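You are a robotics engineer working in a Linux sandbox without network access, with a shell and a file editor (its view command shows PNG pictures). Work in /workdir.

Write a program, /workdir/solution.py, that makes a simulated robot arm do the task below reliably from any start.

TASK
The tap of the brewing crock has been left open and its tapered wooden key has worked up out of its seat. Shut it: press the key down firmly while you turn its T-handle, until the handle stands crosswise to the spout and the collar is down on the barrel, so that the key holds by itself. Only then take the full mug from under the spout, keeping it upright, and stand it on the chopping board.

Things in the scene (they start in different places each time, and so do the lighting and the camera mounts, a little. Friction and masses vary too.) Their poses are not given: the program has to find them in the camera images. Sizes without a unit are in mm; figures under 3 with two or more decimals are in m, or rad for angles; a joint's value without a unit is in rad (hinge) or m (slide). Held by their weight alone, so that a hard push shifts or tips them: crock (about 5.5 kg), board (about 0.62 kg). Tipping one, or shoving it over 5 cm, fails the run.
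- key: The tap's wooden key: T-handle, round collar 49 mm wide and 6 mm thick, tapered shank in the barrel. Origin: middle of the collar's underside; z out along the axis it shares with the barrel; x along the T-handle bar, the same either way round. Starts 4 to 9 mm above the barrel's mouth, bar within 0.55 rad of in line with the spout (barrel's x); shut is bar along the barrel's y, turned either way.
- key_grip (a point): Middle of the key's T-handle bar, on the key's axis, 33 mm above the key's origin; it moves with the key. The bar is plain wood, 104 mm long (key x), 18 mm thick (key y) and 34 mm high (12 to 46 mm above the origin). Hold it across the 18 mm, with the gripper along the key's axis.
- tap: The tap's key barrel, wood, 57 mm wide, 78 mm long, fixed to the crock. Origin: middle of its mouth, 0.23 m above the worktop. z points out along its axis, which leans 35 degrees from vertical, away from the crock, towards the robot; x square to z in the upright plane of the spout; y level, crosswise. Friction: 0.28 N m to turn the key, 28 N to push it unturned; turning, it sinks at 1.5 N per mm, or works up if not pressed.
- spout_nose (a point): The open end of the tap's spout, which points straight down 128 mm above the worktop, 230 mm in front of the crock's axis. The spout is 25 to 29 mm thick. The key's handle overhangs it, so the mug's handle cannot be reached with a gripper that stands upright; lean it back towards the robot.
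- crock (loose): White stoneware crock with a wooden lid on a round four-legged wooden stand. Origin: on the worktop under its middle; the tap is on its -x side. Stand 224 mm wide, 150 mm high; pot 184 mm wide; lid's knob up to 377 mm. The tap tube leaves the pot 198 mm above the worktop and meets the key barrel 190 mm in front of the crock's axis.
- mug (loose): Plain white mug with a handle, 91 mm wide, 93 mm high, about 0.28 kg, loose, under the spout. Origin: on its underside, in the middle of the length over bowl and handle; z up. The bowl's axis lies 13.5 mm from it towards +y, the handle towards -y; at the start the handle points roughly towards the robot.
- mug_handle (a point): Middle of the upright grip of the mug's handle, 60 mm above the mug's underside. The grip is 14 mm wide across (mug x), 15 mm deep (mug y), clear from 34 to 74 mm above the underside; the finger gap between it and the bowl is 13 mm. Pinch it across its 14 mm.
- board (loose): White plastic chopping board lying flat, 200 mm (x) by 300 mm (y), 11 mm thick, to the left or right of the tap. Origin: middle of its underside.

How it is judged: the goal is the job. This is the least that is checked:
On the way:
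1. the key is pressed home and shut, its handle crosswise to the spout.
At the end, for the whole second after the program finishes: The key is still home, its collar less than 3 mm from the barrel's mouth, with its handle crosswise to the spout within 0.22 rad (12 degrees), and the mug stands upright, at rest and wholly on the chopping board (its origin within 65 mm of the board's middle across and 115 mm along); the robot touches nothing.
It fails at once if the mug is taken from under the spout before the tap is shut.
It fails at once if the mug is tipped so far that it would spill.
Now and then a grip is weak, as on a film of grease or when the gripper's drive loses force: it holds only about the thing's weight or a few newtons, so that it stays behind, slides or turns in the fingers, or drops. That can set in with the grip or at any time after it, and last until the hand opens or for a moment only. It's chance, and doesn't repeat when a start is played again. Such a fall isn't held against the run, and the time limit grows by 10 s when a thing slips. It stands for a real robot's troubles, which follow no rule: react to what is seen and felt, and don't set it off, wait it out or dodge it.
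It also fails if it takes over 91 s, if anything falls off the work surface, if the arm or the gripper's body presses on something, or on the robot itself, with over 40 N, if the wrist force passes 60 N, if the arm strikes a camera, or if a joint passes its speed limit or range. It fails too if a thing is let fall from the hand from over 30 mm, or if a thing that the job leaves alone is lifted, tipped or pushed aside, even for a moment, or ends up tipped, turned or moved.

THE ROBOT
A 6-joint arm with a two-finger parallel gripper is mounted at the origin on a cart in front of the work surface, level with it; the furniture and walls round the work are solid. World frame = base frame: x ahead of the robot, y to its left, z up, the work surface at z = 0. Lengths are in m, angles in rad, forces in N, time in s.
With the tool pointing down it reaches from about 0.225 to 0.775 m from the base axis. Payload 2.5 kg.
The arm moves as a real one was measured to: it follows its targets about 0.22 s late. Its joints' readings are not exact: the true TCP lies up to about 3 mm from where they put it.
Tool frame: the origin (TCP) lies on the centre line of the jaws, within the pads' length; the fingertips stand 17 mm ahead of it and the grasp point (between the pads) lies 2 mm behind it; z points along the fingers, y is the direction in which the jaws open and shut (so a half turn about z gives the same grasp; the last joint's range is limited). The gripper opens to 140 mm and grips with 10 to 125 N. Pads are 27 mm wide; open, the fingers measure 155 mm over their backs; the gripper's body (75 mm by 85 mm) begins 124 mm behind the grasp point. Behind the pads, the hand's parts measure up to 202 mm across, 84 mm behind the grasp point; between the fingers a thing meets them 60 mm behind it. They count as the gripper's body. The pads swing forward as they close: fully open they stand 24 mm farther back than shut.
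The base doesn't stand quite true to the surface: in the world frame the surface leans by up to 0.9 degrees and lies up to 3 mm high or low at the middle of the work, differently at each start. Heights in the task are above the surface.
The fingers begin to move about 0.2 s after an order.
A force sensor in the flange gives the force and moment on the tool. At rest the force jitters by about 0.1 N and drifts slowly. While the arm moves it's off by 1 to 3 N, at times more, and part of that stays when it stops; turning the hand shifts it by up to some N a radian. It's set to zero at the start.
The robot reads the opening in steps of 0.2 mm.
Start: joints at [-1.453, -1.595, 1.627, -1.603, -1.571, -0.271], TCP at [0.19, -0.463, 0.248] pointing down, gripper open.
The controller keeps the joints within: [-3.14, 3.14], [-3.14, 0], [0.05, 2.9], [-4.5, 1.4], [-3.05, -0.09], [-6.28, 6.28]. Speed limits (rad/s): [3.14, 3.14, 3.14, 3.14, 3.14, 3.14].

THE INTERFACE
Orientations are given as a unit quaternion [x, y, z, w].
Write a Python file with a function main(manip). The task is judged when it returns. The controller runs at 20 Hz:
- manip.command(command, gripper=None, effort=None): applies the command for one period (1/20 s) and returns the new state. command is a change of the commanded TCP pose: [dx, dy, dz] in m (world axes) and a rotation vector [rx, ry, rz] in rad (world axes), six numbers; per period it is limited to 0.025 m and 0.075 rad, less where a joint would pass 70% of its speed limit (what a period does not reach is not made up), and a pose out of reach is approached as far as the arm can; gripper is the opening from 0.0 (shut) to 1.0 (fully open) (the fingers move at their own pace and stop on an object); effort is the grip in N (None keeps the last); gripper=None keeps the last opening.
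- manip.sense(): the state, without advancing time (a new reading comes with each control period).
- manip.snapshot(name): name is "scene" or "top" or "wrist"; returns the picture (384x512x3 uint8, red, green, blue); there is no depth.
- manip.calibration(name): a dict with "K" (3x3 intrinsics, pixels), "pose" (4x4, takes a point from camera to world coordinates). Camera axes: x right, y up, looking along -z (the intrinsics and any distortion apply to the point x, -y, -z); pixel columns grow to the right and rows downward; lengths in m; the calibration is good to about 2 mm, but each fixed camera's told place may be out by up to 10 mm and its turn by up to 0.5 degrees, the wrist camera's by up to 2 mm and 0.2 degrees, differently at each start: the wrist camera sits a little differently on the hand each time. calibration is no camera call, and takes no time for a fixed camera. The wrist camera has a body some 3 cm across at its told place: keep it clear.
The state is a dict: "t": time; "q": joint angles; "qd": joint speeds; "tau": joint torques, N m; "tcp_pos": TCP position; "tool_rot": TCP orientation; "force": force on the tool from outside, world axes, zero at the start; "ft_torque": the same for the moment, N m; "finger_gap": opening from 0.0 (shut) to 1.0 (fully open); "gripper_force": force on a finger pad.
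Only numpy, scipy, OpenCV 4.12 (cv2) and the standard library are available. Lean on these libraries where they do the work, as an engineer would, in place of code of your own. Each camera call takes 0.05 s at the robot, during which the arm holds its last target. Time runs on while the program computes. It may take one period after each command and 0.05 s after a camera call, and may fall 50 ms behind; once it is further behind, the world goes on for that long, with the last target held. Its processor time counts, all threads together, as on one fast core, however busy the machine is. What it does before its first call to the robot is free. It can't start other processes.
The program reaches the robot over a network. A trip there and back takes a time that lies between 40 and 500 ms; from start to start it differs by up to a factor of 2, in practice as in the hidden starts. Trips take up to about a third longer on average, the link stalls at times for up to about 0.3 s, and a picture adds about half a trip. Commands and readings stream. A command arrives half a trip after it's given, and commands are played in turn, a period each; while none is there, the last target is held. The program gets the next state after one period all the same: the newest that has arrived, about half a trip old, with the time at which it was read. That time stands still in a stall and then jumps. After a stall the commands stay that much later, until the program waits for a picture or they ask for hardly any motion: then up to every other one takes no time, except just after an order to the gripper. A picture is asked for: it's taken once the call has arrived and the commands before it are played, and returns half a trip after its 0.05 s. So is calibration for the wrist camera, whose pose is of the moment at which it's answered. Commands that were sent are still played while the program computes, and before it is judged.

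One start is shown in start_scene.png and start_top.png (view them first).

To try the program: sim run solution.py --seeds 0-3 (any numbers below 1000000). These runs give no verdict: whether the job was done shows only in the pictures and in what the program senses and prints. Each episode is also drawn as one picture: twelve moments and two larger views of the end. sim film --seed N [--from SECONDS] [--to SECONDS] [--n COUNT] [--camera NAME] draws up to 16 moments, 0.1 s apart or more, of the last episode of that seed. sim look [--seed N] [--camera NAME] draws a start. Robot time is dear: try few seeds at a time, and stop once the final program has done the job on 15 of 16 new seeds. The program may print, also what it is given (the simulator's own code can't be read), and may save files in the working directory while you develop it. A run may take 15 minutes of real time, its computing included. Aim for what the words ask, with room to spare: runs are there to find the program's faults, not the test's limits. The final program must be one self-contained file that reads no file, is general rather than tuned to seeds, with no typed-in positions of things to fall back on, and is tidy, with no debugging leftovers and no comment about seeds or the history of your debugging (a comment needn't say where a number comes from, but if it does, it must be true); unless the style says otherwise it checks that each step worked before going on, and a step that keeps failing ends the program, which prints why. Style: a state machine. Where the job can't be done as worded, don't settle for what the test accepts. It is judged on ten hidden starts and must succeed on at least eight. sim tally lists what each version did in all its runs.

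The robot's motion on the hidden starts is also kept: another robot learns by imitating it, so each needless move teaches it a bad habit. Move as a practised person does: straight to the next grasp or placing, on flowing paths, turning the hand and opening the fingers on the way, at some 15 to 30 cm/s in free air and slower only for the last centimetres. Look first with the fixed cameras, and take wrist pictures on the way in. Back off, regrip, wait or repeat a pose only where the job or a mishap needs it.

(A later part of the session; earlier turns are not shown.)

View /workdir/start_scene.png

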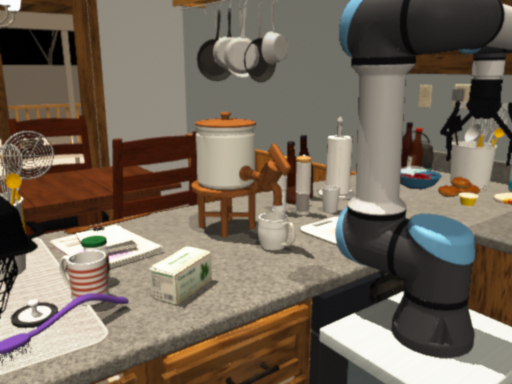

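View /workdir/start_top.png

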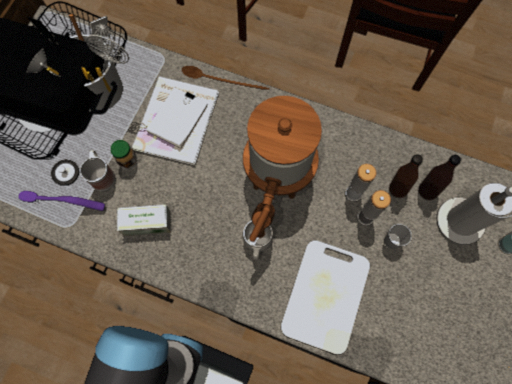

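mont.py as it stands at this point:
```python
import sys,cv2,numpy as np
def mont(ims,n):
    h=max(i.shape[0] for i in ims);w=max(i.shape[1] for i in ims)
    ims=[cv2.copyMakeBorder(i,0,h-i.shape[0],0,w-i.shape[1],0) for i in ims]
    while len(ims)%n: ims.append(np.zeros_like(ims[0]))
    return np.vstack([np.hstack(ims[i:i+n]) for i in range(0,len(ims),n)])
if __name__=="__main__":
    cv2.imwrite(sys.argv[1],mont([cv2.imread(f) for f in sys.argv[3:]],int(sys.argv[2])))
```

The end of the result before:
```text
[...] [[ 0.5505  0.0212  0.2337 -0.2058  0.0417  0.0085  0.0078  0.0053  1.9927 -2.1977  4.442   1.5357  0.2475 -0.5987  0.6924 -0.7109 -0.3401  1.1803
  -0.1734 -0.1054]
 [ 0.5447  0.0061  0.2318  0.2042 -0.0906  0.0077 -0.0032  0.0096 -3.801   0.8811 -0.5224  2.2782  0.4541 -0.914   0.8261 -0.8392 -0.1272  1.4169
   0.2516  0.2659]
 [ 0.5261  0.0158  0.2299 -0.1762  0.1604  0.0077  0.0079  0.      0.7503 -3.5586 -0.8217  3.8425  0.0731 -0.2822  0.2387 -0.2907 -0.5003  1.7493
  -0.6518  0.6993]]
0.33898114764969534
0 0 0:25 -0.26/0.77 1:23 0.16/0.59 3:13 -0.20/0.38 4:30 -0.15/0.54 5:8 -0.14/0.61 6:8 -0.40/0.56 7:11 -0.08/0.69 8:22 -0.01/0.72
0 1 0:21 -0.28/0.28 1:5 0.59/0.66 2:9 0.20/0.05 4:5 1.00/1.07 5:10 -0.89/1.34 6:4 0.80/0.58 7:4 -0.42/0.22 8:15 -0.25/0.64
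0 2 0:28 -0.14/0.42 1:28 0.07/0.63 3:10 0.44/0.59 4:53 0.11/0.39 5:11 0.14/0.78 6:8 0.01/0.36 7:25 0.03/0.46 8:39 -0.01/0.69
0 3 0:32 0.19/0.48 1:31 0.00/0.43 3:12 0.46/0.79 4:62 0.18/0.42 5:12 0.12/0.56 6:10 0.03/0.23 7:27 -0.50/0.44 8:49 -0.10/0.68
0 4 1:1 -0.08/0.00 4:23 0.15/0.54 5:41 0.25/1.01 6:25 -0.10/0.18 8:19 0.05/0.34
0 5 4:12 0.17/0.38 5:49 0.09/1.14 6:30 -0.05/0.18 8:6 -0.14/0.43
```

```bash
cd /workdir; cat > solution.py <<'E'
"""Shut the crock's tap, then carry the mug from under the spout to the chopping board.

The crock, tap and key are found by fitting the outline of their wooden parts to the
pictures, the mug by its rim and handle, the board by its white rectangle. The job is
a state machine (class Job): every state checks its result and names the next state.
Lengths are in m, angles in rad, forces in N.
"""
from collections import Counter

import cv2
import numpy as np
from scipy.optimize import least_squares
from scipy.spatial.transform import Rotation

cv2.setNumThreads(1)


# ---------------------------------------------------------------- geometry

def rot(vector):
    return cv2.Rodrigues(np.array(vector, float))[0]


def rot_z(angle):
    return rot([0, 0, angle])


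def rot_y(angle):
    return rot([0, angle, 0])


def wrap(angle, period=2 * np.pi):
    return (angle + period / 2) % period - period / 2


def lathe(profile, n=32):
    """Points of a body of revolution about z, from (radius, height) pairs."""
    turn = np.linspace(0, 2 * np.pi, n, endpoint=False) + 1e-3
    return np.array([[r * np.cos(a), r * np.sin(a), z] for r, z in profile for a in turn])


def rounded_box(half, radius):
    ball = lathe([(np.cos(e), np.sin(e)) for e in (-1.5, -1, -.5, -.01, .01, .5, 1, 1.5)], 12)
    ball = np.vstack([ball, ball * [1, -1, 1]])
    return ball * radius + np.sign(ball) * (np.array(half) - radius)


UP = np.array([0, 0, 1.0])
DOWN = np.diag([1.0, -1, -1])             # the tool pointing down, its camera on the far side
TAP_LEAN = np.radians(35)
TAP = rot_y(-TAP_LEAN)                    # the barrel's axes in the crock's frame
MOUTH = np.array([-0.2124, 0, 0.230])     # the barrel's mouth in the crock's frame
SPOUT = np.array([-0.230, 0, 0])          # the worktop under the spout, in the crock's frame
LID_HEIGHT = 0.345
KEY_GRIP = 0.033
ALONG_TUBE = rot_y(-np.pi / 2).T

# Convex wooden parts. The first six are about the barrel's mouth, the rest in the key's frame.
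WOOD = [part - MOUTH for part in (
    lathe([(.0939, .3452), (.0939, .3400)], 64),                                # lid
    lathe([(.1113, .148), (.1113, .135)], 64),                                  # stand
    lathe([(.0235, .092), (.0235, .0976)]) @ ALONG_TUBE + .198 * UP,            # flange
    lathe([(.0124, .095), (.0124, .190)], 16) @ ALONG_TUBE + .198 * UP,         # tube
    lathe([(.028, -.001), (.0275, -.03), (.026, -.067), (.012, -.078)]) @ TAP.T + MOUTH,
    lathe([(.0145, .130), (.0135, .175)], 16) + SPOUT)]                         # spout
WOOD += [lathe([(.0245, 0), (.0245, .006)]),                                    # collar
         rounded_box((.0513, .0089, .017), .007) + .029 * UP]                   # bar
STAND_PART, SPOUT_PART, COLLAR_PART = 1, 5, 6
WOOD_POINTS = np.vstack(WOOD)
WOOD_PART = np.repeat(np.arange(len(WOOD)), [len(part) for part in WOOD])

MUG_HEIGHT = 0.093
RIM_RADIUS = 0.0395
MUG_ORIGIN = 0.0135                       # from the bowl's axis towards the handle
HANDLE_REACH, HANDLE_HEIGHT = 0.065, 0.060
# The middle of the handle's upper arch, as (distance from the bowl's axis, height).
HANDLE_ARCH = np.array([(.049, .085), (.053, .085), (.057, .084), (.061, .081),
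                        (.064, .077), (.066, .072), (.067, .066)])
BOARD_HALF = np.array([0.150, 0.100])     # along, across
BOARD_THICKNESS = 0.011


class Failure(Exception):
    """The job cannot go on."""


# ---------------------------------------------------------------- perception

def sample(image, pixels):
    pixels = pixels.astype(np.float32)
    return cv2.remap(image, pixels[..., 0], pixels[..., 1], cv2.INTER_LINEAR,
                     borderMode=cv2.BORDER_REPLICATE)


class View:
    """A white-balanced picture with its camera.

    `shift` is the calibration's error in pixels, as far as it is known, and `doubt`
    how large that error is expected to be.
    """

    def __init__(self, image, K, pose, doubt):
        self.K, self.axes, self.eye = np.array(K), pose[:3, :3], pose[:3, 3]
        self.shift, self.doubt = np.zeros(2), doubt
        pixels = image[::6, ::6].reshape(-1, 3).astype(np.float32)
        grey = pixels[(pixels.min(1) > 40) & (pixels.max(1) < np.minimum(1.5 * pixels.min(1), 250))]
        self.image = image / np.median(grey / grey.mean(1, keepdims=True), axis=0)
        red, green, blue = cv2.split(self.image)
        self.grey = green
        self.wood = ((red > 1.3 * green) & (red > 1.7 * blue) & (red > 35)).astype(np.float32)

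    def project(self, points):
        local = (points - self.eye) @ self.axes
        return (local[..., :2] / local[..., 2:] * [-self.K[0, 0], self.K[1, 1]]
                + self.K[:2, 2] + self.shift)

    def plan(self, image, centre, half, step):
        """The image laid on the level plane through `centre`, and the points of its cells."""
        nx, ny = (round(h / step) for h in half)
        grid = np.mgrid[-nx:nx + 1, -ny:ny + 1, 0:1][..., 0].transpose(1, 2, 0) * step + centre
        return sample(image, self.project(grid)), grid


def best_cell(score):
    return np.unravel_index(score.argmax(), score.shape)


def mean_kernel(mask):
    return (mask / mask.sum()).astype(np.float32)


def radii(reach, step):
    n = round(reach / step)
    return np.hypot(*np.mgrid[-n:n + 1, -n:n + 1]) * step


class Tap:
    """The pose of crock and key: mouth (3), yaw, key angle, key lift, the worktop's tilt (2)."""

    SPREAD = np.array([.02, .02, .002, .2, .5, .003, .007, .007])

    def __init__(self, values):
        self.values = np.array(values, float)
        self.mouth = self.values[:3]
        self.yaw, self.angle, self.lift = self.values[3:6]
        self.tilt = rot([*self.values[6:8], 0])
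        self.crock_axes = self.tilt @ rot_z(self.yaw)
        self.barrel_axes = self.crock_axes @ TAP
        self.key_axes = self.barrel_axes @ rot_z(self.angle)
        self.axis = self.barrel_axes[:, 2]

    def with_angle(self, angle):
        return Tap([*self.values[:4], angle, *self.values[5:]])

    def on_crock(self, points):
        return (points - MOUTH) @ self.crock_axes.T + self.mouth

    def on_key(self, points):
        return points @ self.key_axes.T + self.mouth + self.lift * self.axis

    def place(self, points, part):
        """World positions of points of the wooden parts."""
        return np.where(part[:, None] >= COLLAR_PART, self.on_key(points), self.on_crock(points + MOUTH))

    def worktop(self, point):
        """The point of the worktop straight above or below `point`."""
        normal = self.tilt[:, 2]
        return point - UP * ((point - self.on_crock(SPOUT)) @ normal) / normal[2]


def spot_crock(top):
    """A first guess of the tap's pose, from the round lid and the wood sticking out below it."""
    wood, grid = top.plan(top.wood, [.65, 0, LID_HEIGHT], (.45, .55), .005)
    r = radii(.12, .005)
    score = cv2.filter2D(wood, -1, mean_kernel(r < .092) - .7 * mean_kernel((r > .1) & (r < .12)))
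    if score.max() < .6:
        return None
    foot = grid[best_cell(score)] * [1, 1, 0]
    spine = [(.13, .198), (.15, .198), (.17, .198), (.19, .198), (.2, .215), (.212, .23), (.23, .255)]
    points = np.array([[-x, y, z] for x, z in spine for y in np.linspace(-.025, .025, 11)])
    yaws = np.arange(-1.3, 1.3, .02)
    cover = sample(top.wood, top.project(np.array([foot + points @ rot_z(a).T for a in yaws])))
    yaw = yaws[np.convolve(cover.mean(1), np.ones(5), "same").argmax()]
    return Tap([*(foot + rot_z(yaw) @ MOUTH), yaw, 0, .0065, 0, 0])


def spot_key_angle(tap, view, angles):
    """The tap with the key at that one of `angles` at which its bar best covers wood."""
    inner = [[x, y, .04] for x in (-.046, -.04, -.034, .034, .04, .046) for y in (-.005, 0, .005)]
    outer = [[x, y, .04] for x in (-.048, -.04, .04, .048) for y in (-.015, .015)]
    points = np.array([tap.with_angle(a).on_key(np.array(inner + outer)) for a in angles])
    cover = sample(view.wood, view.project(points))
    score = cover[:, :len(inner)].mean(1) - .3 * cover[:, len(inner):].mean(1)
    return tap.with_angle(angles[score.argmax()])


def wood_outline(tap, view):
    """Points along the expected outline of the wood: model point, part, pixel, outward normal."""
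    pixels = view.project(tap.place(WOOD_POINTS, WOOD_PART))
    covered = np.zeros(view.wood.shape, np.float32)
    found = []
    for part in range(len(WOOD)):
        own = np.flatnonzero(WOOD_PART == part)
        hull = own[cv2.convexHull(pixels[own].astype(np.float32), returnPoints=False)[:, 0]]
        cv2.fillConvexPoly(covered, np.rint(pixels[hull] * 16).astype(np.int32), 1, shift=4)
        if part == SPOUT_PART:                # its bend is not modelled: it only hides things
            continue
        side = pixels[np.roll(hull, -1)] - pixels[hull]
        length = np.linalg.norm(side, axis=1)
        run = np.r_[0, np.cumsum(length)]
        at = np.arange(0, run[-1], 6 if part <= STAND_PART else 2)
        i = np.searchsorted(run, at, "right") - 1
        share = ((at - run[i]) / length[i])[:, None]
        points = (1 - share) * WOOD_POINTS[hull[i]] + share * WOOD_POINTS[np.roll(hull, -1)[i]]
        found.append((points, np.full(len(i), part), side[i, ::-1] * [1, -1] / length[i, None]))
    points, part, normal = (np.concatenate(column) for column in zip(*found))
    pixel = view.project(tap.place(points, part))
    keep = ((sample(covered, (pixel + 2.5 * normal)[None])[0] < .5) & (pixel > 5).all(1)
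            & (pixel < np.array(covered.shape[::-1]) - 6).all(1))
    return points[keep], part[keep], pixel[keep], normal[keep]


def wood_edges(tap, view, reach):
    """The outline moved onto the wood's edges, where one lies within `reach` pixels."""
    points, part, pixel, normal = wood_outline(tap, view)
    if not len(points):
        raise Failure("the tap is out of sight")
    steps = np.arange(-reach - 2, reach + 2.1, .5)
    colour = sample(view.image, pixel[:, None] + steps[:, None] * normal[:, None])
    warmth = colour[..., 0] - colour[..., 2]
    saturation = warmth / (colour[..., 0] + colour[..., 2] + 20)
    fall = warmth[:, 2:-6] + warmth[:, 3:-5] - warmth[:, 5:-3] - warmth[:, 6:-2]
    border = (saturation[:, :-8] > .27) & (saturation[:, 8:] < .16)
    steps, row = steps[4:-4], np.arange(len(points))
    i = np.argmax(fall * border / (1 + (steps / reach) ** 2), axis=1).clip(1, len(steps) - 2)
    before, peak, after = fall[row, i - 1], fall[row, i], fall[row, i + 1]
    fine = .5 * (before - after) / np.minimum(before - 2 * peak + after, -1e-3)
    pixel = pixel + (steps[i] + .5 * fine.clip(-1, 1))[:, None] * normal
    keep = border[row, i] & (peak > 15)
    return points[keep], part[keep], pixel[keep], normal[keep]


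def fit_tap(tap, views, reaches):
    """Fits the tap's pose and each view's shift to the wood's edges, in ever narrower rounds.

    Also returns the number of edge points on the key that agree with the last view.
    """
    prior = np.r_[tap.values[:2], MOUTH[2], tap.yaw, tap.angle, .005, np.zeros(2 + 2 * len(views))]
    spread = np.r_[Tap.SPREAD, np.repeat([view.doubt for view in views], 2)]

    def misfits(values):
        trial, result = Tap(values[:8]), []
        for view, shift, (points, part, pixel, normal) in zip(views, values[8:].reshape(-1, 2), edges):
            view.shift = shift
            result.append(((view.project(trial.place(points, part)) - pixel) * normal).sum(1))
        return result

    for reach in reaches:
        edges = [wood_edges(tap, view, max(2, reach * view.K[0, 0] / np.linalg.norm(view.eye - tap.mouth)))
                 for view in views]
        values = least_squares(lambda v: np.concatenate(misfits(v) + [(v - prior) / spread]),
                               np.concatenate([tap.values] + [view.shift for view in views]),
                               loss="soft_l1", f_scale=.7, x_scale=spread, max_nfev=4).x
        misfit, tap = misfits(values)[-1], Tap(values[:8])
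    return tap, int(((abs(misfit) < 1.2) & (edges[-1][1] > COLLAR_PART)).sum())


def find_board(top, tap):
    """The middle of the board's top and the heading of its long side, or None."""
    step = .006
    grey, grid = top.plan(top.grey, tap.on_crock(SPOUT) + BOARD_THICKNESS * UP, (.4, .65), step)
    wood, _ = top.plan(top.wood, grid.mean((0, 1)), (.4, .65), step)
    white = np.clip((grey / np.median(grey) - 1.2) / .3, 0, 1) * (1 - wood)
    local = (grid - tap.mouth) @ tap.crock_axes
    beside_tap = (grid[..., 0] < tap.mouth[0] + .15) & (abs(local[..., 1]) > .1)
    cells = np.mgrid[-35:36, -35:36].transpose(1, 2, 0) * step
    best = (.5, None)
    for heading in np.arange(-np.pi / 2, np.pi / 2, np.pi / 30):
        out = (abs(cells @ rot_z(heading)[:2, :2]) - BOARD_HALF).max(2)
        kernel = mean_kernel(out < 0) - .7 * mean_kernel((out > 0) & (out < .025))
        score = cv2.filter2D(white, -1, kernel, borderType=cv2.BORDER_CONSTANT) * beside_tap
        if score.max() > best[0]:
            best = (score.max(), (grid[best_cell(score)], heading))
    return best[1]


def find_rim(view, near, reach):
    """The foot of the bowl's axis within `reach` of `near`, from the thin bright ring of the rim.

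    Also returns the ring's contrast, from 0 to 1.
    """
    step, count = .001, 48
    half = (reach + .05,) * 2
    grey, grid = view.plan(np.log(view.grey + 10), near + MUG_HEIGHT * UP, half, step)
    wood, _ = view.plan(view.wood, near + MUG_HEIGHT * UP, half, step)
    n, edge = 2 * round(reach / step) + 1, (len(grey) - 1) // 2 - round(reach / step)
    score = np.zeros((n, n), np.float32)
    for angle in np.linspace(0, 2 * np.pi, count, endpoint=False):
        def at(image, radius):
            i, j = (edge + round(radius / step * c) for c in (np.cos(angle), np.sin(angle)))
            return image[i:i + n, j:j + n]
        rim, inside, outside = (at(grey, RIM_RADIUS + d) for d in (0, -.004, .004))
        ridge = np.tanh((rim - inside) / .3) + .5 * np.tanh((rim - outside) / .3)
        score += ridge * (1 - at(wood, RIM_RADIUS - .004)) * (1 - at(wood, RIM_RADIUS + .004))
    score = cv2.GaussianBlur(score, (3, 3), .7) / (1.5 * count)
    i, j = best_cell(score)
    return grid[edge + i, edge + j] - MUG_HEIGHT * UP, float(score.max())


def handle_scores(view, foot, headings):
    """How much the mug's handle stands out, for each heading from handle to bowl."""
    points = np.array([[[-r, y, z] for y in (-.011, -.004, .004, .011)] for r, z in HANDLE_ARCH])
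    pixels = view.project(np.array([foot + points.reshape(-1, 3) @ rot_z(a).T for a in headings]))
    grey = np.log(sample(view.grey, pixels) + 10).reshape(len(headings), -1, 4)
    clear = 1 - sample(view.wood, pixels).reshape(grey.shape).max(2)
    right, left = (np.tanh((grey[..., i] - grey[..., o]) / .3) for i, o in ((1, 0), (2, 3)))
    return ((right + left + np.minimum(right, left)) / 3 * clear).mean(1)
E
cat > t4.py <<'E'
import pickle,glob,os,time
from solution import *
from mont import mont
np.set_printoptions(precision=4,suppress=True,linewidth=150)
ims=[]
for f in sorted(glob.glob('data/w_*'),key=os.path.getmtime):
    d=pickle.load(open(f,'rb'));t=time.time()
    top,scene=[View(d[n][0],**d[n][1],doubt=4) for n in('top','scene')]
    tap=spot_crock(top);tap,n=fit_tap(tap,[top],(.015,.008));tap=spot_key_angle(tap,top,np.arange(-.6,.61,.05));print(tap.values,n,time.time()-t)
    tap,n=fit_tap(tap,[scene,top],(.025,.012,.005));print(tap.values,n,time.time()-t)
    b=find_board(top,tap);print(b,time.time()-t)
    W=[View(w[0],**w[1],doubt=.5) for w in d['w']]
    for w in W[:2]:
        t=time.time();t2,n=fit_tap(tap,[scene,top,w],(.015,.006,.003));print(t2.values,n,time.time()-t)
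    for v in [top,W[0],W[2],W[3]]:
        t=time.time();foot,c=find_rim(v,t2.on_crock(SPOUT),.03);H=np.arange(-1.5,1.5,.02);s=handle_scores(v,foot,H);h=H[s.argmax()]
        print('mug',foot,foot-t2.on_crock(SPOUT),'%.2f h %.2f %.2f 2nd %.2f'%(c,h,s.max(),s[abs(H-h)>.25].max()),time.time()-t)
        P=np.vstack([lathe([(RIM_RADIUS,.093)],24),[[-r,y,z] for y in(-.007,.007) for r,z in HANDLE_ARCH],[[-.065,0,.06]]])@rot_z(h).T+foot
        uv=v.project(P);c=uv.mean(0).astype(int);n=int(np.ptp(uv,axis=0).max()*.75);c=c-n;z=240/n
        im=cv2.resize(v.image[c[1]:c[1]+2*n,c[0]:c[0]+2*n,::-1].clip(0,255),None,fx=z,fy=z,interpolation=cv2.INTER_CUBIC)
        for p in uv: cv2.circle(im,tuple(((p-c+.5)*z).astype(int)),2,(0,0,255),-1)
        ims.append(im)
cv2.imwrite('m.png',mont(ims,4))
E
OMP_NUM_THREADS=1 python3 t4.py
```

View /workdir/m.png

```text
[ 0.5575  0.0127  0.2309 -0.2234  0.05    0.0056  0.0024 -0.0011] 21 0.034851789474487305
[ 0.5412  0.014   0.2309 -0.2194  0.0108  0.0071  0.0067  0.0072] 22 0.05837440490722656
(array([ 0.4504, -0.3166,  0.012 ]), np.float64(-0.2094395102393205)) 0.11798572540283203
[ 0.5507  0.02    0.2342 -0.2049 -0.0027  0.0086  0.0069  0.0052] 23 0.030362844467163086
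[ 0.5521  0.0202  0.2316 -0.2181  0.0649  0.0075  0.0072  0.0062] 37 0.025475025177001953
mug [0.5405 0.0376 0.0017] [0.007 0.012 0.   ] 0.12 h 0.08 0.79 2nd 0.32 0.0068705081939697266
mug [0.5395 0.0336 0.0017] [0.006 0.008 0.   ] 0.44 h 0.00 0.92 2nd 0.35 0.006768941879272461
mug [0.5405 0.0356 0.0017] [0.007 0.01  0.   ] 0.49 h 0.00 0.86 2nd 0.15 0.007025003433227539
mug [0.5415 0.0346 0.0017] [0.008 0.009 0.   ] 0.51 h 0.00 0.91 2nd 0.27 0.006632804870605469
[ 0.5415  0.0109  0.228   0.194  -0.05    0.0043  0.0052  0.0017] 15 0.02499532699584961
[ 0.5442  0.0079  0.2276  0.1981 -0.104   0.0081  0.0021  0.0124] 14 0.05056118965148926
(array([0.4581, 0.2929, 0.0089]), np.float64(-1.1102230246251565e-15)) 0.11670756340026855
[ 0.5489  0.0048  0.2277  0.2113 -0.0637  0.0081  0.0021  0.0124] 10 0.02254772186279297
[ 0.5455  0.006   0.2276  0.1984 -0.0965  0.0081  0.0021  0.0124] 29 0.022773027420043945
mug [ 0.5244 -0.001  -0.0021] [-0.001 -0.004  0.   ] 0.43 h 0.14 0.91 2nd 0.18 0.006558418273925781
mug [ 0.5254 -0.002  -0.0021] [ 0.    -0.005  0.   ] 0.42 h 0.10 0.94 2nd 0.31 0.006395578384399414
mug [ 0.5254 -0.001  -0.0021] [ 0.    -0.004  0.   ] 0.48 h 0.12 0.95 2nd 0.21 0.006388664245605469
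mug [ 0.5264 -0.001  -0.0021] [ 0.001 -0.004  0.   ] 0.42 h 0.10 0.97 2nd 0.18 0.006354331970214844
[ 0.5357  0.0176  0.23   -0.185   0.15    0.0064  0.0007 -0.0003] 23 0.021392822265625
[ 0.5175  0.0143  0.2309 -0.1808  0.1316  0.0072  0.011  -0.0011] 25 0.045394182205200195
(array([ 0.4464, -0.298 ,  0.0119]), np.float64(-0.1047197551196608)) 0.11013054847717285
[ 0.527   0.0154  0.2293 -0.1758  0.1481  0.0082  0.0053 -0.0012] 32 0.03984379768371582
[ 0.5274  0.0151  0.2284 -0.1759  0.153   0.0081  0.0057 -0.0019] 41 0.03505206108093262
mug [ 0.5085  0.0195 -0.0017] [-0.002  0.     0.   ] 0.24 h -0.64 0.79 2nd 0.47 0.00633692741394043
mug [ 0.5085  0.0175 -0.0017] [-0.002 -0.002  0.   ] 0.48 h -0.62 0.88 2nd 0.21 0.006524562835693359
mug [ 0.5085  0.0185 -0.0017] [-0.002 -0.001  0.   ] 0.52 h -0.56 0.58 2nd 0.21 0.006039619445800781
mug [ 0.5095  0.0185 -0.0017] [-0.001 -0.001  0.   ] 0.52 h -0.56 0.65 2nd 0.32 0.0058689117431640625
[ WARN:0@1.139] global loadsave.cpp:1063 imwrite_ Unsupported depth image for selected encoder is fallbacked to CV_8U.
```

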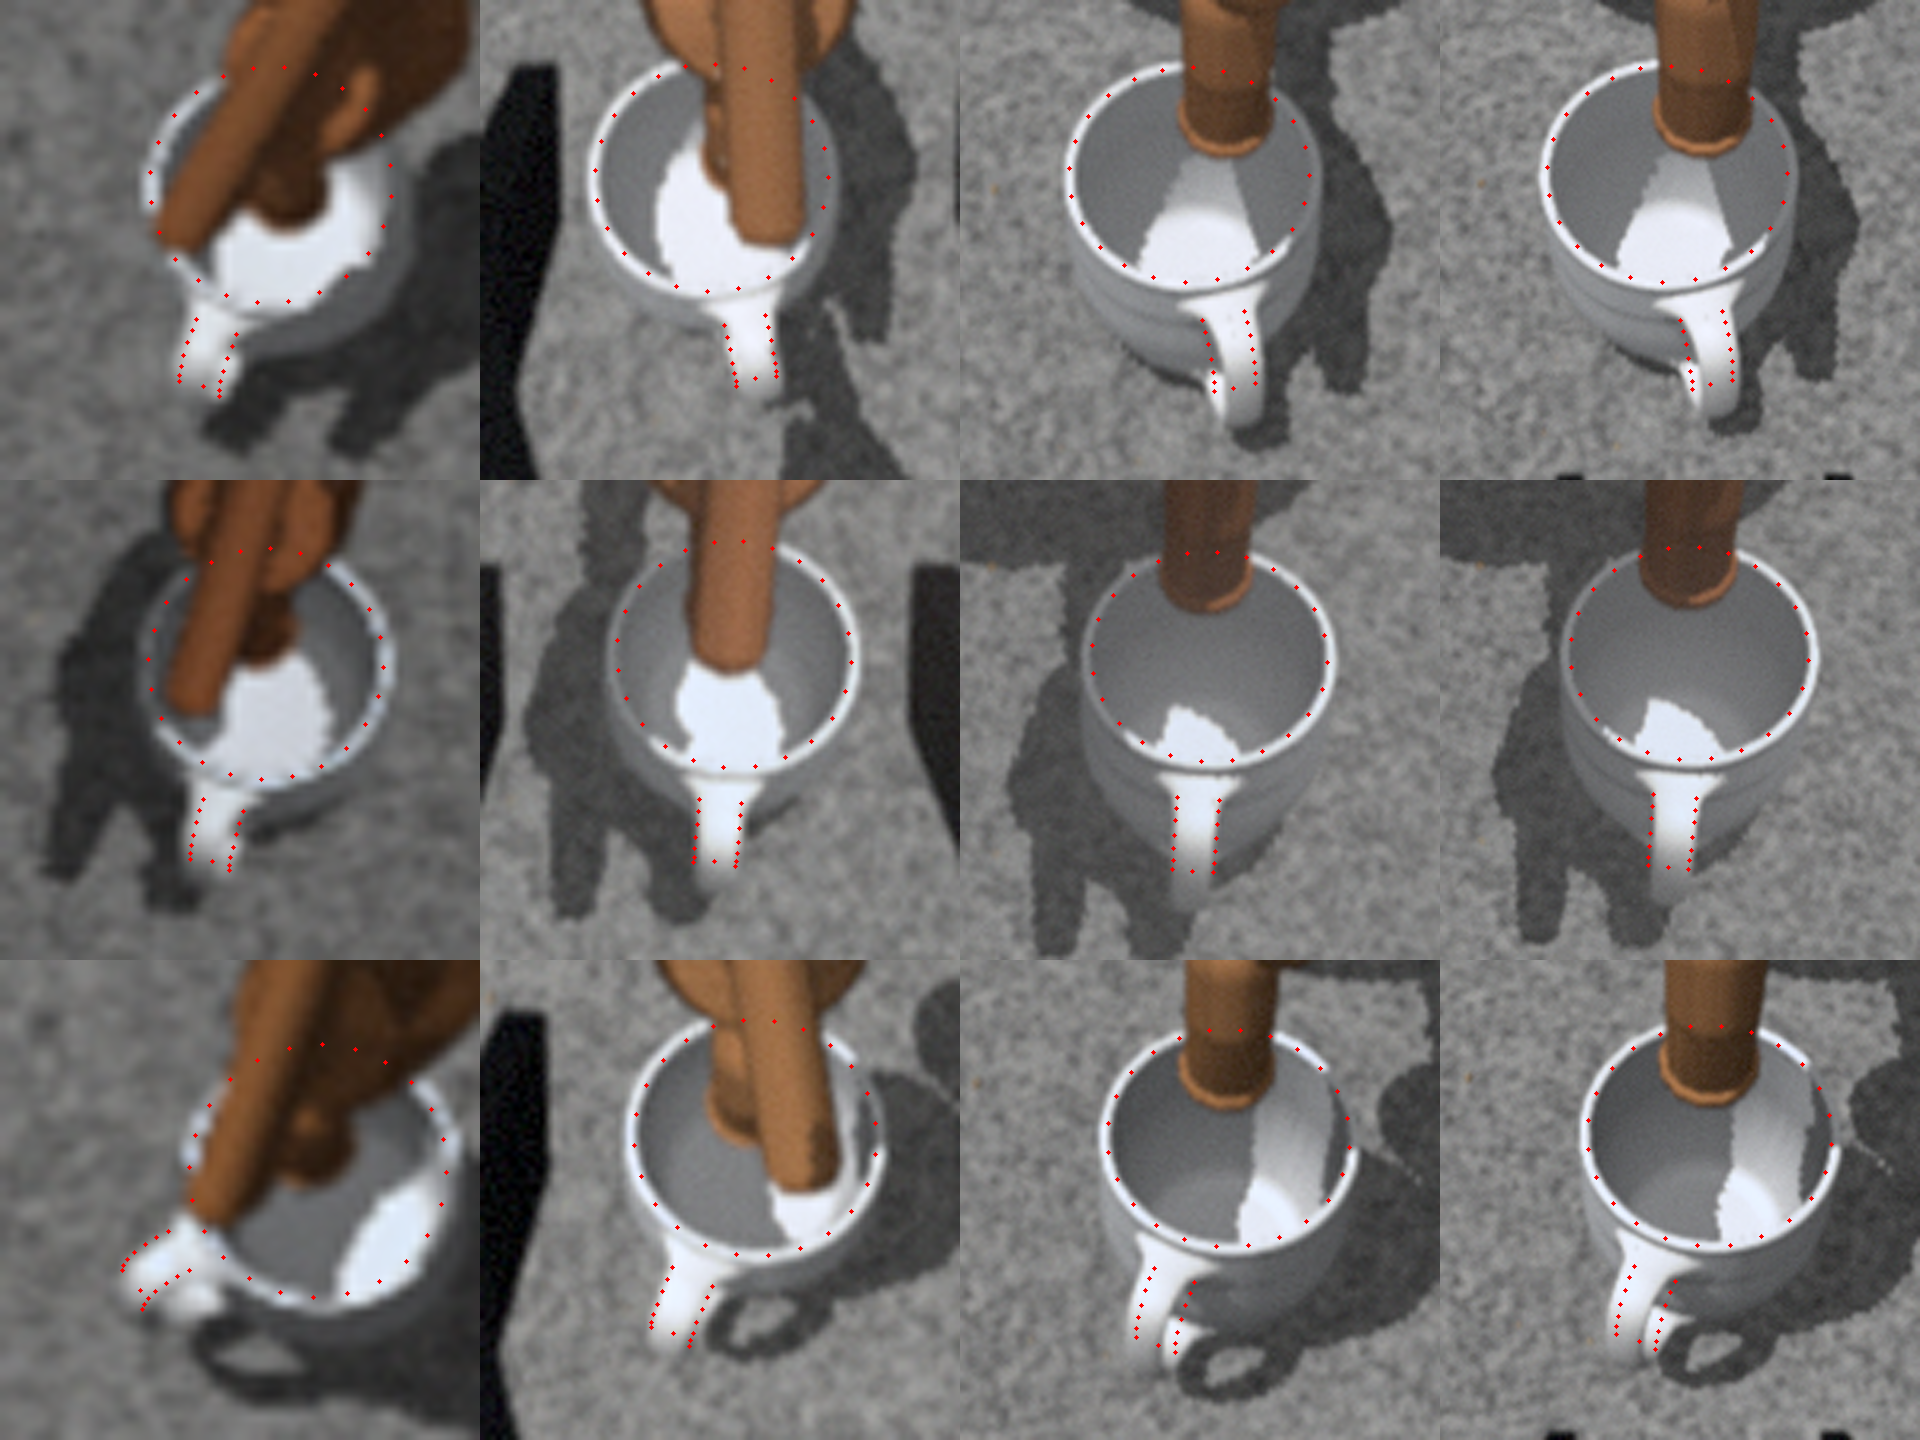

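```bash
cd /workdir; sed -i 's/^RIM_RADIUS = 0.0395/RIM_RADIUS = 0.041/; s/loss="soft_l1", f_scale=.7, x_scale=spread, max_nfev=4).x/loss="soft_l1", f_scale=reach * 200, x_scale=spread, ftol=1e-3, max_nfev=15).x/; s/(-.011, -.004, .004, .011)/(-.0105, -.005, .005, .0105)/' solution.py
OMP_NUM_THREADS=1 python3 t4.py 2>/dev/null
cp solution.py head.py
cat > tail.py <<'E'


# ---------------------------------------------------------------- motion

PERIOD = 0.05
FULL_OPENING = 0.140


def bezier(points, u):
    points = np.array(points, float)[:, None]
    while len(points) > 1:
        points = points[:-1] + (points[1:] - points[:-1]) * u[:, None]
    return points[0]


class Arm:
    """The robot, with its commanded pose and a force reading cleared of the sensor's offset."""

    def __init__(self, manip):
        self.manip = manip
        self.state = manip.sense()
        self.position, self.axes = self.tcp, self.tool_axes
        self.start_axes = self.axes
        self.free_readings = []
        self.offset, self.zero = np.zeros(3), np.zeros(3)
        self.opening, self.effort = None, None
        told = manip.calibration("wrist")
        self.wrist_K = told["K"]
        self.wrist_mount = np.linalg.inv(self.tool_pose()) @ told["pose"]

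    @property
    def tcp(self):
        return np.array(self.state["tcp_pos"])

    @property
    def tool_axes(self):
        return Rotation.from_quat(self.state["tool_rot"]).as_matrix()

    @property
    def gap(self):
        return self.state["finger_gap"] * FULL_OPENING

    @property
    def force(self):
        return self.state["force"] - (self.tool_axes - self.start_axes) @ self.offset - self.zero

    @property
    def moment(self):
        """The moment on the tool, in its own axes."""
        return self.state["ft_torque"] @ self.tool_axes

    def tool_pose(self):
        pose = np.eye(4)
        pose[:3, :3], pose[:3, 3] = self.tool_axes, self.tcp
        return pose

    def step(self, position=None, axes=None):
        """Commands a pose for one period."""
        change = np.zeros(6)
        if position is not None:
            change[:3], self.position = position - self.position, position
        if axes is not None:
            change[3:], self.axes = Rotation.from_matrix(axes @ self.axes.T).as_rotvec(), axes
        self.state = self.manip.command(change, self.opening, self.effort)

    def set_fingers(self, gap, effort=None):
        self.opening, self.effort = gap / FULL_OPENING, effort

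    def wait_until(self, done, limit):
        for _ in range(round(limit / PERIOD)):
            if done():
                return True
            self.step()
        return done()

    def arrived(self, within):
        turn = Rotation.from_matrix(self.axes @ self.tool_axes.T).magnitude()
        return np.linalg.norm(self.position - self.tcp) + .2 * turn < within

    def follow(self, points, axes=None, speed=.28, turning=(0, 1), gentle=(0, 0)):
        """Flows along the Bezier curve over `points`, yielding after each period.

        The hand turns to `axes` over the share `turning` of the way. The first and the last
        `gentle` metres are taken slowly.
        """
        start, u = self.axes, np.linspace(0, 1, 200)
        path = bezier([self.position, *points], u)
        turn = np.zeros(3) if axes is None else Rotation.from_matrix(axes @ start.T).as_rotvec()
        share = np.clip((u - turning[0]) / (turning[1] - turning[0]), 0, 1)
        share = share ** 2 * (3 - 2 * share)
        stride = np.linalg.norm(np.diff(path, axis=0), axis=1)
        run = np.cumsum(stride)
        slow = (run < gentle[0]) | (run > run[-1] - gentle[1])
        # The way is measured in seconds at full speed, so that the pace lies between 0 and 1.
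        cost = np.hypot(stride / speed, np.diff(share) * np.linalg.norm(turn) / 1.3) + 1e-6
        pace = np.r_[0, np.where(slow, min(1, .06 / speed), 1)[:-1], 0]
        gain = 2 * cost * min(.7 / speed, 4)
        for i in range(len(cost)):
            pace[i + 1] = min(pace[i + 1], np.sqrt(pace[i] ** 2 + gain[i]))
        for i in reversed(range(len(cost))):
            pace[i] = min(pace[i], np.sqrt(pace[i + 1] ** 2 + gain[i]))
        times = np.r_[0, np.cumsum(2 * cost / (pace[1:] + pace[:-1]))]
        for t in np.linspace(0, times[-1], int(times[-1] / PERIOD) + 2)[1:]:
            self.step(np.array([np.interp(t, times, c) for c in path.T]),
                      rot(turn * np.interp(t, times, share)) @ start)
            yield

    def travel(self, points, axes=None, **style):
        """Moves the empty hand through free air, and learns the force sensor's offset meanwhile."""
        for _ in self.follow(points, axes, **style):
            self.free_readings.append((self.tool_axes - self.start_axes, self.state["force"]))
        turned, read = (np.concatenate(column) for column in zip(*self.free_readings))
        self.offset = np.linalg.solve(turned.T @ turned + .05 * np.eye(3), turned.T @ read)

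    def tare(self):
        self.zero = self.zero + self.force

    def reach_in(self, points, axes, **style):
        """Moves the open fingers round a thing. Stops and returns False if they run into it."""
        self.tare()
        for _ in self.follow(points, axes, **style):
            if np.linalg.norm(self.force) > 10:
                self.step(self.tcp)
                return False
        return True

    def look(self, camera):
        if camera != "wrist":
            told = self.manip.calibration(camera)
            return View(self.manip.snapshot(camera), told["K"], told["pose"], doubt=4)
        self.wait_until(lambda: self.arrived(.012), 1.5)
        image = self.manip.snapshot(camera)
        self.state = self.manip.sense()
        return View(image, self.wrist_K, self.tool_pose() @ self.wrist_mount, doubt=.5)


# ---------------------------------------------------------------- the job

KEY_OPENING, MUG_OPENING = 0.055, 0.045
KEY_EFFORT, MUG_EFFORT = 100, 110
PRESS = 24                                # on the key, while it turns
MUG_LEAN = np.radians(27)                 # of the hand, back from upright
CARRY_HEIGHT = 0.023                      # over the board's edge, yet under the spout
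TRIES = 4


class Job:
    """The state machine. Each state is a method that returns the next state, or None at the end."""

    def __init__(self, manip):
        self.arm = Arm(manip)
        self.setbacks = Counter()
        self.fixed_views = []
        self.tap = self.board = self.board_heading = None
        self.mug = self.mug_heading = None    # the foot of the bowl's axis; from handle to bowl
        self.key_seated = False
        self.empty_moment = self.load = None

    def run(self):
        state = self.survey
        while state:
            print(f"{self.arm.state['t']:5.1f} s  {state.__name__}")
            state = state()

    def retry(self, state, reason):
        self.setbacks[reason] += 1
        if self.setbacks[reason] >= TRIES:
            raise Failure(f"{reason}, {TRIES} times")
        print(f"         {reason}")
        return state

    # ---- the tap

    def survey(self):
        top, scene = self.arm.look("top"), self.arm.look("scene")
        tap = spot_crock(top)
        if tap is None:
            return self.retry(self.survey, "the crock is not seen")
        tap, _ = fit_tap(tap, [top], (.015, .008))
        tap = spot_key_angle(tap, top, np.arange(-.6, .61, .05))
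        self.fixed_views = [scene, top]
        self.tap, _ = fit_tap(tap, self.fixed_views, (.025, .012, .005))
        return self.look_at_key

    def key_pose(self, back=0.0):
        return self.tap.on_key(UP * (KEY_GRIP - .002 + back)), self.tap.key_axes @ DOWN

    def look_at_key(self):
        position, axes = self.key_pose(back=.085)
        self.arm.set_fingers(KEY_OPENING)
        self.arm.travel([position + .05 * self.tap.axis, position], axes)
        view = self.arm.look("wrist")
        self.tap, support = fit_tap(self.tap, self.fixed_views + [view], (.015, .006, .003))
        if support < 15:
            return self.retry(self.look_at_key, "the key is not seen")
        if self.board is None:
            board = find_board(self.fixed_views[-1], self.tap)
            if board is None:
                raise Failure("the board is not seen")
            self.board, self.board_heading = board
            self.mug, self.mug_heading = self.tap.on_crock(SPOUT), self.tap.yaw
            self.locate_mug(view, .03)
        return self.grip_key

    def close_on(self, thickness, effort):
        """Shuts the fingers and tells whether they hold something of that thickness."""
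        arm = self.arm
        arm.set_fingers(0, effort)
        arm.wait_until(lambda: arm.state["gripper_force"] > .5 * effort or arm.gap < thickness / 2, 1.8)
        return abs(arm.gap - thickness) < .006

    def grip_key(self):
        position, axes = self.key_pose()
        if not self.arm.reach_in([self.key_pose(back=.05)[0], position], axes, speed=.18,
                                 turning=(0, .5), gentle=(0, .015)):
            return self.retry(self.release_key, "the fingers ran into the key")
        self.arm.wait_until(lambda: self.arm.arrived(.012), 1)
        if not self.close_on(.018, KEY_EFFORT):
            return self.retry(self.release_key, "the key is not between the fingers")
        return self.turn_key

    def turn_key(self):
        arm, tap = self.arm, self.tap
        first, last = tap.angle, np.copysign(np.pi / 2, tap.angle)
        for k in range(80):
            force = arm.force @ tap.barrel_axes
            lead = np.clip((force - [0, 0, PRESS]) / [20, 20, 10] * 1e-3, -.0015, .0015)
            u = np.clip((k - 10) / 50, 0, 1)
            angle = first + (last - first) * u * u * (3 - 2 * u)
            arm.step(arm.tcp + tap.barrel_axes @ lead, tap.barrel_axes @ rot_z(angle) @ DOWN)
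        self.tap = tap.with_angle(last)
        return self.release_key

    def release_key(self):
        arm = self.arm
        arm.set_fingers(MUG_OPENING)
        arm.wait_until(lambda: arm.gap > .026, 1.5)
        return self.inspect_tap

    def inspect_tap(self):
        arm = self.arm
        position = self.mug_pose(back=.12)[0] + .02 * UP
        axes = rot_z(self.mug_heading) @ rot_y(-np.radians(33)) @ DOWN
        arm.travel([arm.position + .11 * self.tap.axis, position + .1 * UP - .03 * self.tap.crock_axes[:, 0], position],
                   axes, turning=(.15, .95))
        view = arm.look("wrist")
        tap = spot_key_angle(self.tap, view, np.arange(-np.pi / 2, np.pi / 2, .04))
        self.tap, support = fit_tap(tap, [view], (.008, .004, .003))
        print(self.tap.values, support)
        self.locate_mug(view, .03)
        if abs(wrap(self.tap.angle - np.pi / 2, np.pi)) > .12:
            return None
        return self.grip_mug

    # ---- the mug

    def locate_mug(self, view, reach):
        foot, contrast = find_rim(view, self.mug, reach)
        headings = self.mug_heading + np.arange(-1.2, 1.2, .02)
        scores = handle_scores(view, foot, headings)
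        print("mug", foot, contrast, headings[scores.argmax()], scores.max())
        self.mug, self.mug_heading = foot, headings[scores.argmax()]

    def mug_pose(self, back=0.0):
        turned = rot_z(self.mug_heading)
        axes = turned @ rot_y(-MUG_LEAN) @ DOWN
        grasp = self.mug + turned @ [-HANDLE_REACH - .004, 0, HANDLE_HEIGHT - .002]
        return grasp + (.002 - back) * axes[:, 2], axes

    def grip_mug(self):
        position, axes = self.mug_pose()
        if not self.arm.reach_in([self.mug_pose(back=.07)[0], position], axes, speed=.2,
                                 turning=(0, .6), gentle=(0, .015)):
            return None
        self.arm.wait_until(lambda: self.arm.arrived(.008), 1)
        if not self.close_on(.014, MUG_EFFORT):
            return None
        return self.carry_mug

    def carry_mug(self):
        arm = self.arm
        start = arm.position
        for _ in arm.follow([start + CARRY_HEIGHT * UP], speed=.1):
            pass
        goal = self.board + rot_z(self.mug_heading) @ [MUG_ORIGIN, 0, 0] + start - self.mug
        for _ in arm.follow([goal + (CARRY_HEIGHT - BOARD_THICKNESS) * UP], speed=.2):
            pass
        for _ in arm.follow([goal + .005 * UP], speed=.05):
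            pass
        arm.wait_until(lambda: arm.arrived(.002), 1)
        arm.tare()
        print(goal)
        for _ in range(60):
            if arm.force[2] > 4:
                break
            arm.step(arm.position + UP * (arm.tcp[2] - .002 - arm.position[2]))
        arm.step(arm.position + UP * (arm.tcp[2] - arm.position[2]))
        arm.wait_until(lambda: False, .5)
        arm.set_fingers(MUG_OPENING)
        arm.wait_until(lambda: arm.gap > .026, 1.5)
        arm.travel([arm.position - .09 * arm.axes[:, 2]])
        self.mug = self.board
        self.locate_mug(arm.look("wrist"), .05)
        return None


def main(manip):
    try:
        Job(manip).run()
    except Failure as reason:
        print(f"Stopped: {reason}.")
E
cat > harness.py <<'E'


import pickle as _pk, os as _os
_main=main
class _Rec:
    def __init__(s,m): s.m=m; s.log=[]; s.pics=[]; s.cal={}
    def sense(s): return s.m.sense()
    def calibration(s,n): s.cal[n]=s.m.calibration(n); return s.cal[n]
    def snapshot(s,n):
        im=s.m.snapshot(n); s.pics.append((n,im,s.m.sense())); return im
    def command(s,c,g=None,e=None):
        st=s.m.command(c,g,e); a=_J[0].arm
        s.log.append(dict(st,cmd=a.position.copy(),axes=a.axes.copy(),g=g,F=st['force']-(Rotation.from_quat(st['tool_rot']).as_matrix()-a.start_axes)@a.offset-a.zero,state=_S[0],tap=None if _J[0].tap is None else _J[0].tap.values)); return st
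_J=[];_S=['']
_oi=Job.__init__
def _ni(s,m): _J.append(s); _oi(s,m)
Job.__init__=_ni
_print=print
def print(*a):
    if isinstance(a[0],str) and ' s  ' in a[0]: _S[0]=a[0].split()[-1]
    _print(*a)
def main(manip):
    np.set_printoptions(precision=4,suppress=True,linewidth=150)
    r=_Rec(manip)
    try: _main(r)
    finally:
        n='data/r_%d.pkl'%int(r.pics[0][1].sum()); _print(n)
        _pk.dump(dict(log=r.log,pics=r.pics,cal=r.cal,mount=_J[0].arm.wrist_mount),open(n,'wb'))
E
cat head.py tail.py > solution.py; cat solution.py harness.py > dbg.py
```

```text
[ 0.5581  0.0135  0.2308 -0.2242  0.05    0.0053  0.0023 -0.0005] 21 0.03735065460205078
[ 0.5236  0.0109  0.2307 -0.2188  0.0699  0.0075  0.006   0.0144] 21 0.06461310386657715
(array([ 0.4311, -0.3139,  0.012 ]), np.float64(-0.2094395102393205)) 0.13014674186706543
[ 0.515   0.0173  0.2449 -0.2208  0.0348  0.0067  0.021   0.0049] 9 0.0404510498046875
[ 0.5213  0.0188  0.2495 -0.2156  0.0431  0.0057  0.0201  0.0034] 8 0.04689288139343262
mug [0.5313 0.0512 0.0197] [0.028 0.024 0.   ] 0.10 h 0.32 0.28 2nd 0.25 0.00653529167175293
mug [0.5333 0.0332 0.0197] [0.03  0.006 0.   ] 0.16 h -0.02 0.84 2nd 0.38 0.006414890289306641
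mug [0.5273 0.0332 0.0197] [0.024 0.006 0.   ] 0.18 h -0.06 0.80 2nd 0.20 0.006642341613769531
mug [0.5293 0.0322 0.0197] [0.026 0.005 0.   ] 0.25 h -0.08 0.76 2nd 0.19 0.006854534149169922
[ 0.5424  0.01    0.2284  0.1947 -0.1     0.0042  0.0053  0.0022] 15 0.028891563415527344
[ 0.5428  0.0086  0.2281  0.1984 -0.106   0.0079  0.0022  0.0132] 14 0.056205034255981445
(array([0.4566, 0.2936, 0.0093]), np.float64(-1.1102230246251565e-15)) 0.12698888778686523
[ 0.5469  0.0058  0.2307  0.2013 -0.0858  0.0086  0.0011  0.0068] 38 0.04885601997375488
[ 0.5467  0.0055  0.2306  0.2026 -0.083   0.0082 -0.0024  0.0105] 43 0.045142173767089844
mug [ 0.5261 -0.0006  0.0008] [-0.001 -0.002  0.   ] 0.34 h 0.16 0.89 2nd 0.17 0.00688934326171875
mug [ 0.5251 -0.0016  0.0008] [-0.002 -0.003  0.   ] 0.44 h 0.12 0.93 2nd 0.29 0.006910562515258789
mug [ 0.5241 -0.0006  0.0008] [-0.003 -0.002  0.   ] 0.47 h 0.12 0.94 2nd 0.16 0.007223367691040039
mug [ 0.5251 -0.0016  0.0008] [-0.002 -0.003  0.   ] 0.47 h 0.10 0.95 2nd 0.14 0.007200002670288086
[ 0.5242  0.0064  0.2312 -0.1849  0.15    0.0054  0.0043 -0.0056] 23 0.027507305145263672
[ 0.5164  0.0112  0.2308 -0.181   0.1286  0.0067  0.0082  0.0008] 23 0.061224937438964844
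(array([ 0.4449, -0.3017,  0.0118]), np.float64(-0.1047197551196608)) 0.13700199127197266
[ 0.527   0.0154  0.2295 -0.1756  0.1475  0.0081  0.0054 -0.001 ] 32 0.047518014907836914
[ 0.5274  0.0151  0.2283 -0.1758  0.1512  0.0082  0.0057 -0.0017] 41 0.04242658615112305
mug [ 0.5094  0.0195 -0.0017] [-0.001  0.     0.   ] 0.25 h -0.64 0.75 2nd 0.40 0.006626605987548828
mug [ 0.5094  0.0175 -0.0017] [-0.001 -0.002  0.   ] 0.57 h -0.60 0.81 2nd 0.27 0.006508350372314453
mug [ 0.5094  0.0185 -0.0017] [-0.001 -0.001  0.   ] 0.59 h -0.56 0.54 2nd 0.15 0.006424427032470703
mug [ 0.5104  0.0175 -0.0017] [ 0.    -0.002  0.   ] 0.61 h -0.58 0.57 2nd 0.27 0.006467580795288086
```

```bash
cd /workdir; python3 - <<'E'
s=open('head.py').read()
a=s.index("    for reach in reaches:\n");b=s.index("        misfit, tap = ")
s=s[:a]+'''    def residuals(values):
        """Edge misfits, with outliers softened and doubtful views weighed down, and the priors."""
        soft = [misfit / (1 + (misfit / (250 * reach)) ** 2) ** .25 / (1 + view.doubt)
                for view, misfit in zip(views, misfits(values))]
        return np.concatenate(soft + [(values - prior) / spread])

    for reach in reaches:
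        edges = [wood_edges(tap, view, max(2, reach * view.K[0, 0] / np.linalg.norm(view.eye - tap.mouth)))
                 for view in views]
        values = np.concatenate([tap.values] + [view.shift for view in views])
        values = least_squares(residuals, values, x_scale=spread, ftol=1e-3, max_nfev=10).x
'''+s[b:]
open('head.py','w').write(s)
E
sed -i 's/doubt=4/doubt=2.5/' t4.py tail.py; cat head.py tail.py > solution.py; cat solution.py harness.py > dbg.py; OMP_NUM_THREADS=1 python3 t4.py 2>/dev/null
```

```text
[ 0.5597  0.0194  0.2301 -0.2231  0.      0.0051  0.0011 -0.0001] 21 0.02882552146911621
[ 0.5546  0.0146  0.2301 -0.2202 -0.016   0.0057  0.0013  0.0006] 21 0.049082040786743164
(array([ 0.4653, -0.3173,  0.0111]), np.float64(-0.2094395102393205)) 0.10982251167297363
[ 0.5516  0.0203  0.2328 -0.2044  0.0364  0.0082  0.003  -0.0005] 34 0.03918814659118652
[ 0.5517  0.0199  0.2323 -0.2058  0.0422  0.0077  0.0039 -0.0005] 42 0.04437398910522461
mug [0.5646 0.0384 0.0023] [0.03  0.014 0.   ] 0.10 h 0.06 0.38 2nd 0.11 0.006644725799560547
mug [0.5406 0.0334 0.0023] [0.006 0.009 0.   ] 0.41 h 0.00 0.92 2nd 0.31 0.006646394729614258
mug [0.5406 0.0344 0.0023] [0.006 0.01  0.   ] 0.47 h -0.02 0.75 2nd 0.13 0.0065615177154541016
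mug [0.5416 0.0344 0.0023] [0.007 0.01  0.   ] 0.51 h 0.00 0.84 2nd 0.24 0.006707429885864258
[ 0.5383  0.0143  0.2298  0.1933 -0.05    0.0048  0.0013  0.0008] 15 0.02666497230529785
[ 0.5386  0.0127  0.2297  0.1975 -0.0988  0.0061  0.0008  0.0036] 14 0.052860260009765625
(array([0.4545, 0.3034, 0.0108]), np.float64(-1.1102230246251565e-15)) 0.11541223526000977
[ 0.5464  0.0059  0.2307  0.206  -0.0888  0.0071  0.0001  0.0007] 39 0.04311060905456543
[ 0.5463  0.0055  0.2305  0.2056 -0.0855  0.0069 -0.0012  0.0039] 45 0.04024219512939453
mug [ 0.5252 -0.0003  0.0006] [-0.003 -0.002  0.   ] 0.34 h 0.14 0.88 2nd 0.16 0.006781578063964844
mug [ 0.5252 -0.0013  0.0006] [-0.003 -0.003  0.   ] 0.44 h 0.12 0.93 2nd 0.28 0.006635189056396484
mug [ 0.5242 -0.0013  0.0006] [-0.004 -0.003  0.   ] 0.48 h 0.12 0.94 2nd 0.16 0.00688481330871582
mug [ 0.5252 -0.0013  0.0006] [-0.003 -0.003  0.   ] 0.49 h 0.12 0.95 2nd 0.13 0.006484508514404297
[ 0.5354  0.0176  0.2302 -0.1838  0.15    0.0053  0.0012 -0.0008] 24 0.022666454315185547
[ 0.5323  0.0164  0.2295 -0.1815  0.1384  0.0055  0.0015  0.0006] 23 0.05062699317932129
(array([ 0.4608, -0.2981,  0.0105]), np.float64(-0.1047197551196608)) 0.11383414268493652
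[ 0.5269  0.0154  0.2296 -0.1741  0.1493  0.0071  0.0017 -0.0018] 31 0.042443275451660156
[ 0.5272  0.0151  0.2286 -0.1757  0.156   0.007   0.004  -0.0018] 40 0.03855586051940918
mug [ 0.5103  0.0191 -0.0015] [0. 0. 0.] 0.25 h -0.64 0.75 2nd 0.41 0.005795001983642578
mug [ 0.5093  0.0171 -0.0015] [-0.001 -0.002  0.   ] 0.56 h -0.60 0.81 2nd 0.25 0.006106853485107422
mug [ 0.5093  0.0181 -0.0015] [-0.001 -0.001  0.   ] 0.60 h -0.58 0.54 2nd 0.16 0.006328582763671875
mug [ 0.5103  0.0181 -0.0015] [ 0.    -0.001  0.   ] 0.61 h -0.58 0.64 2nd 0.27 0.006066083908081055
```

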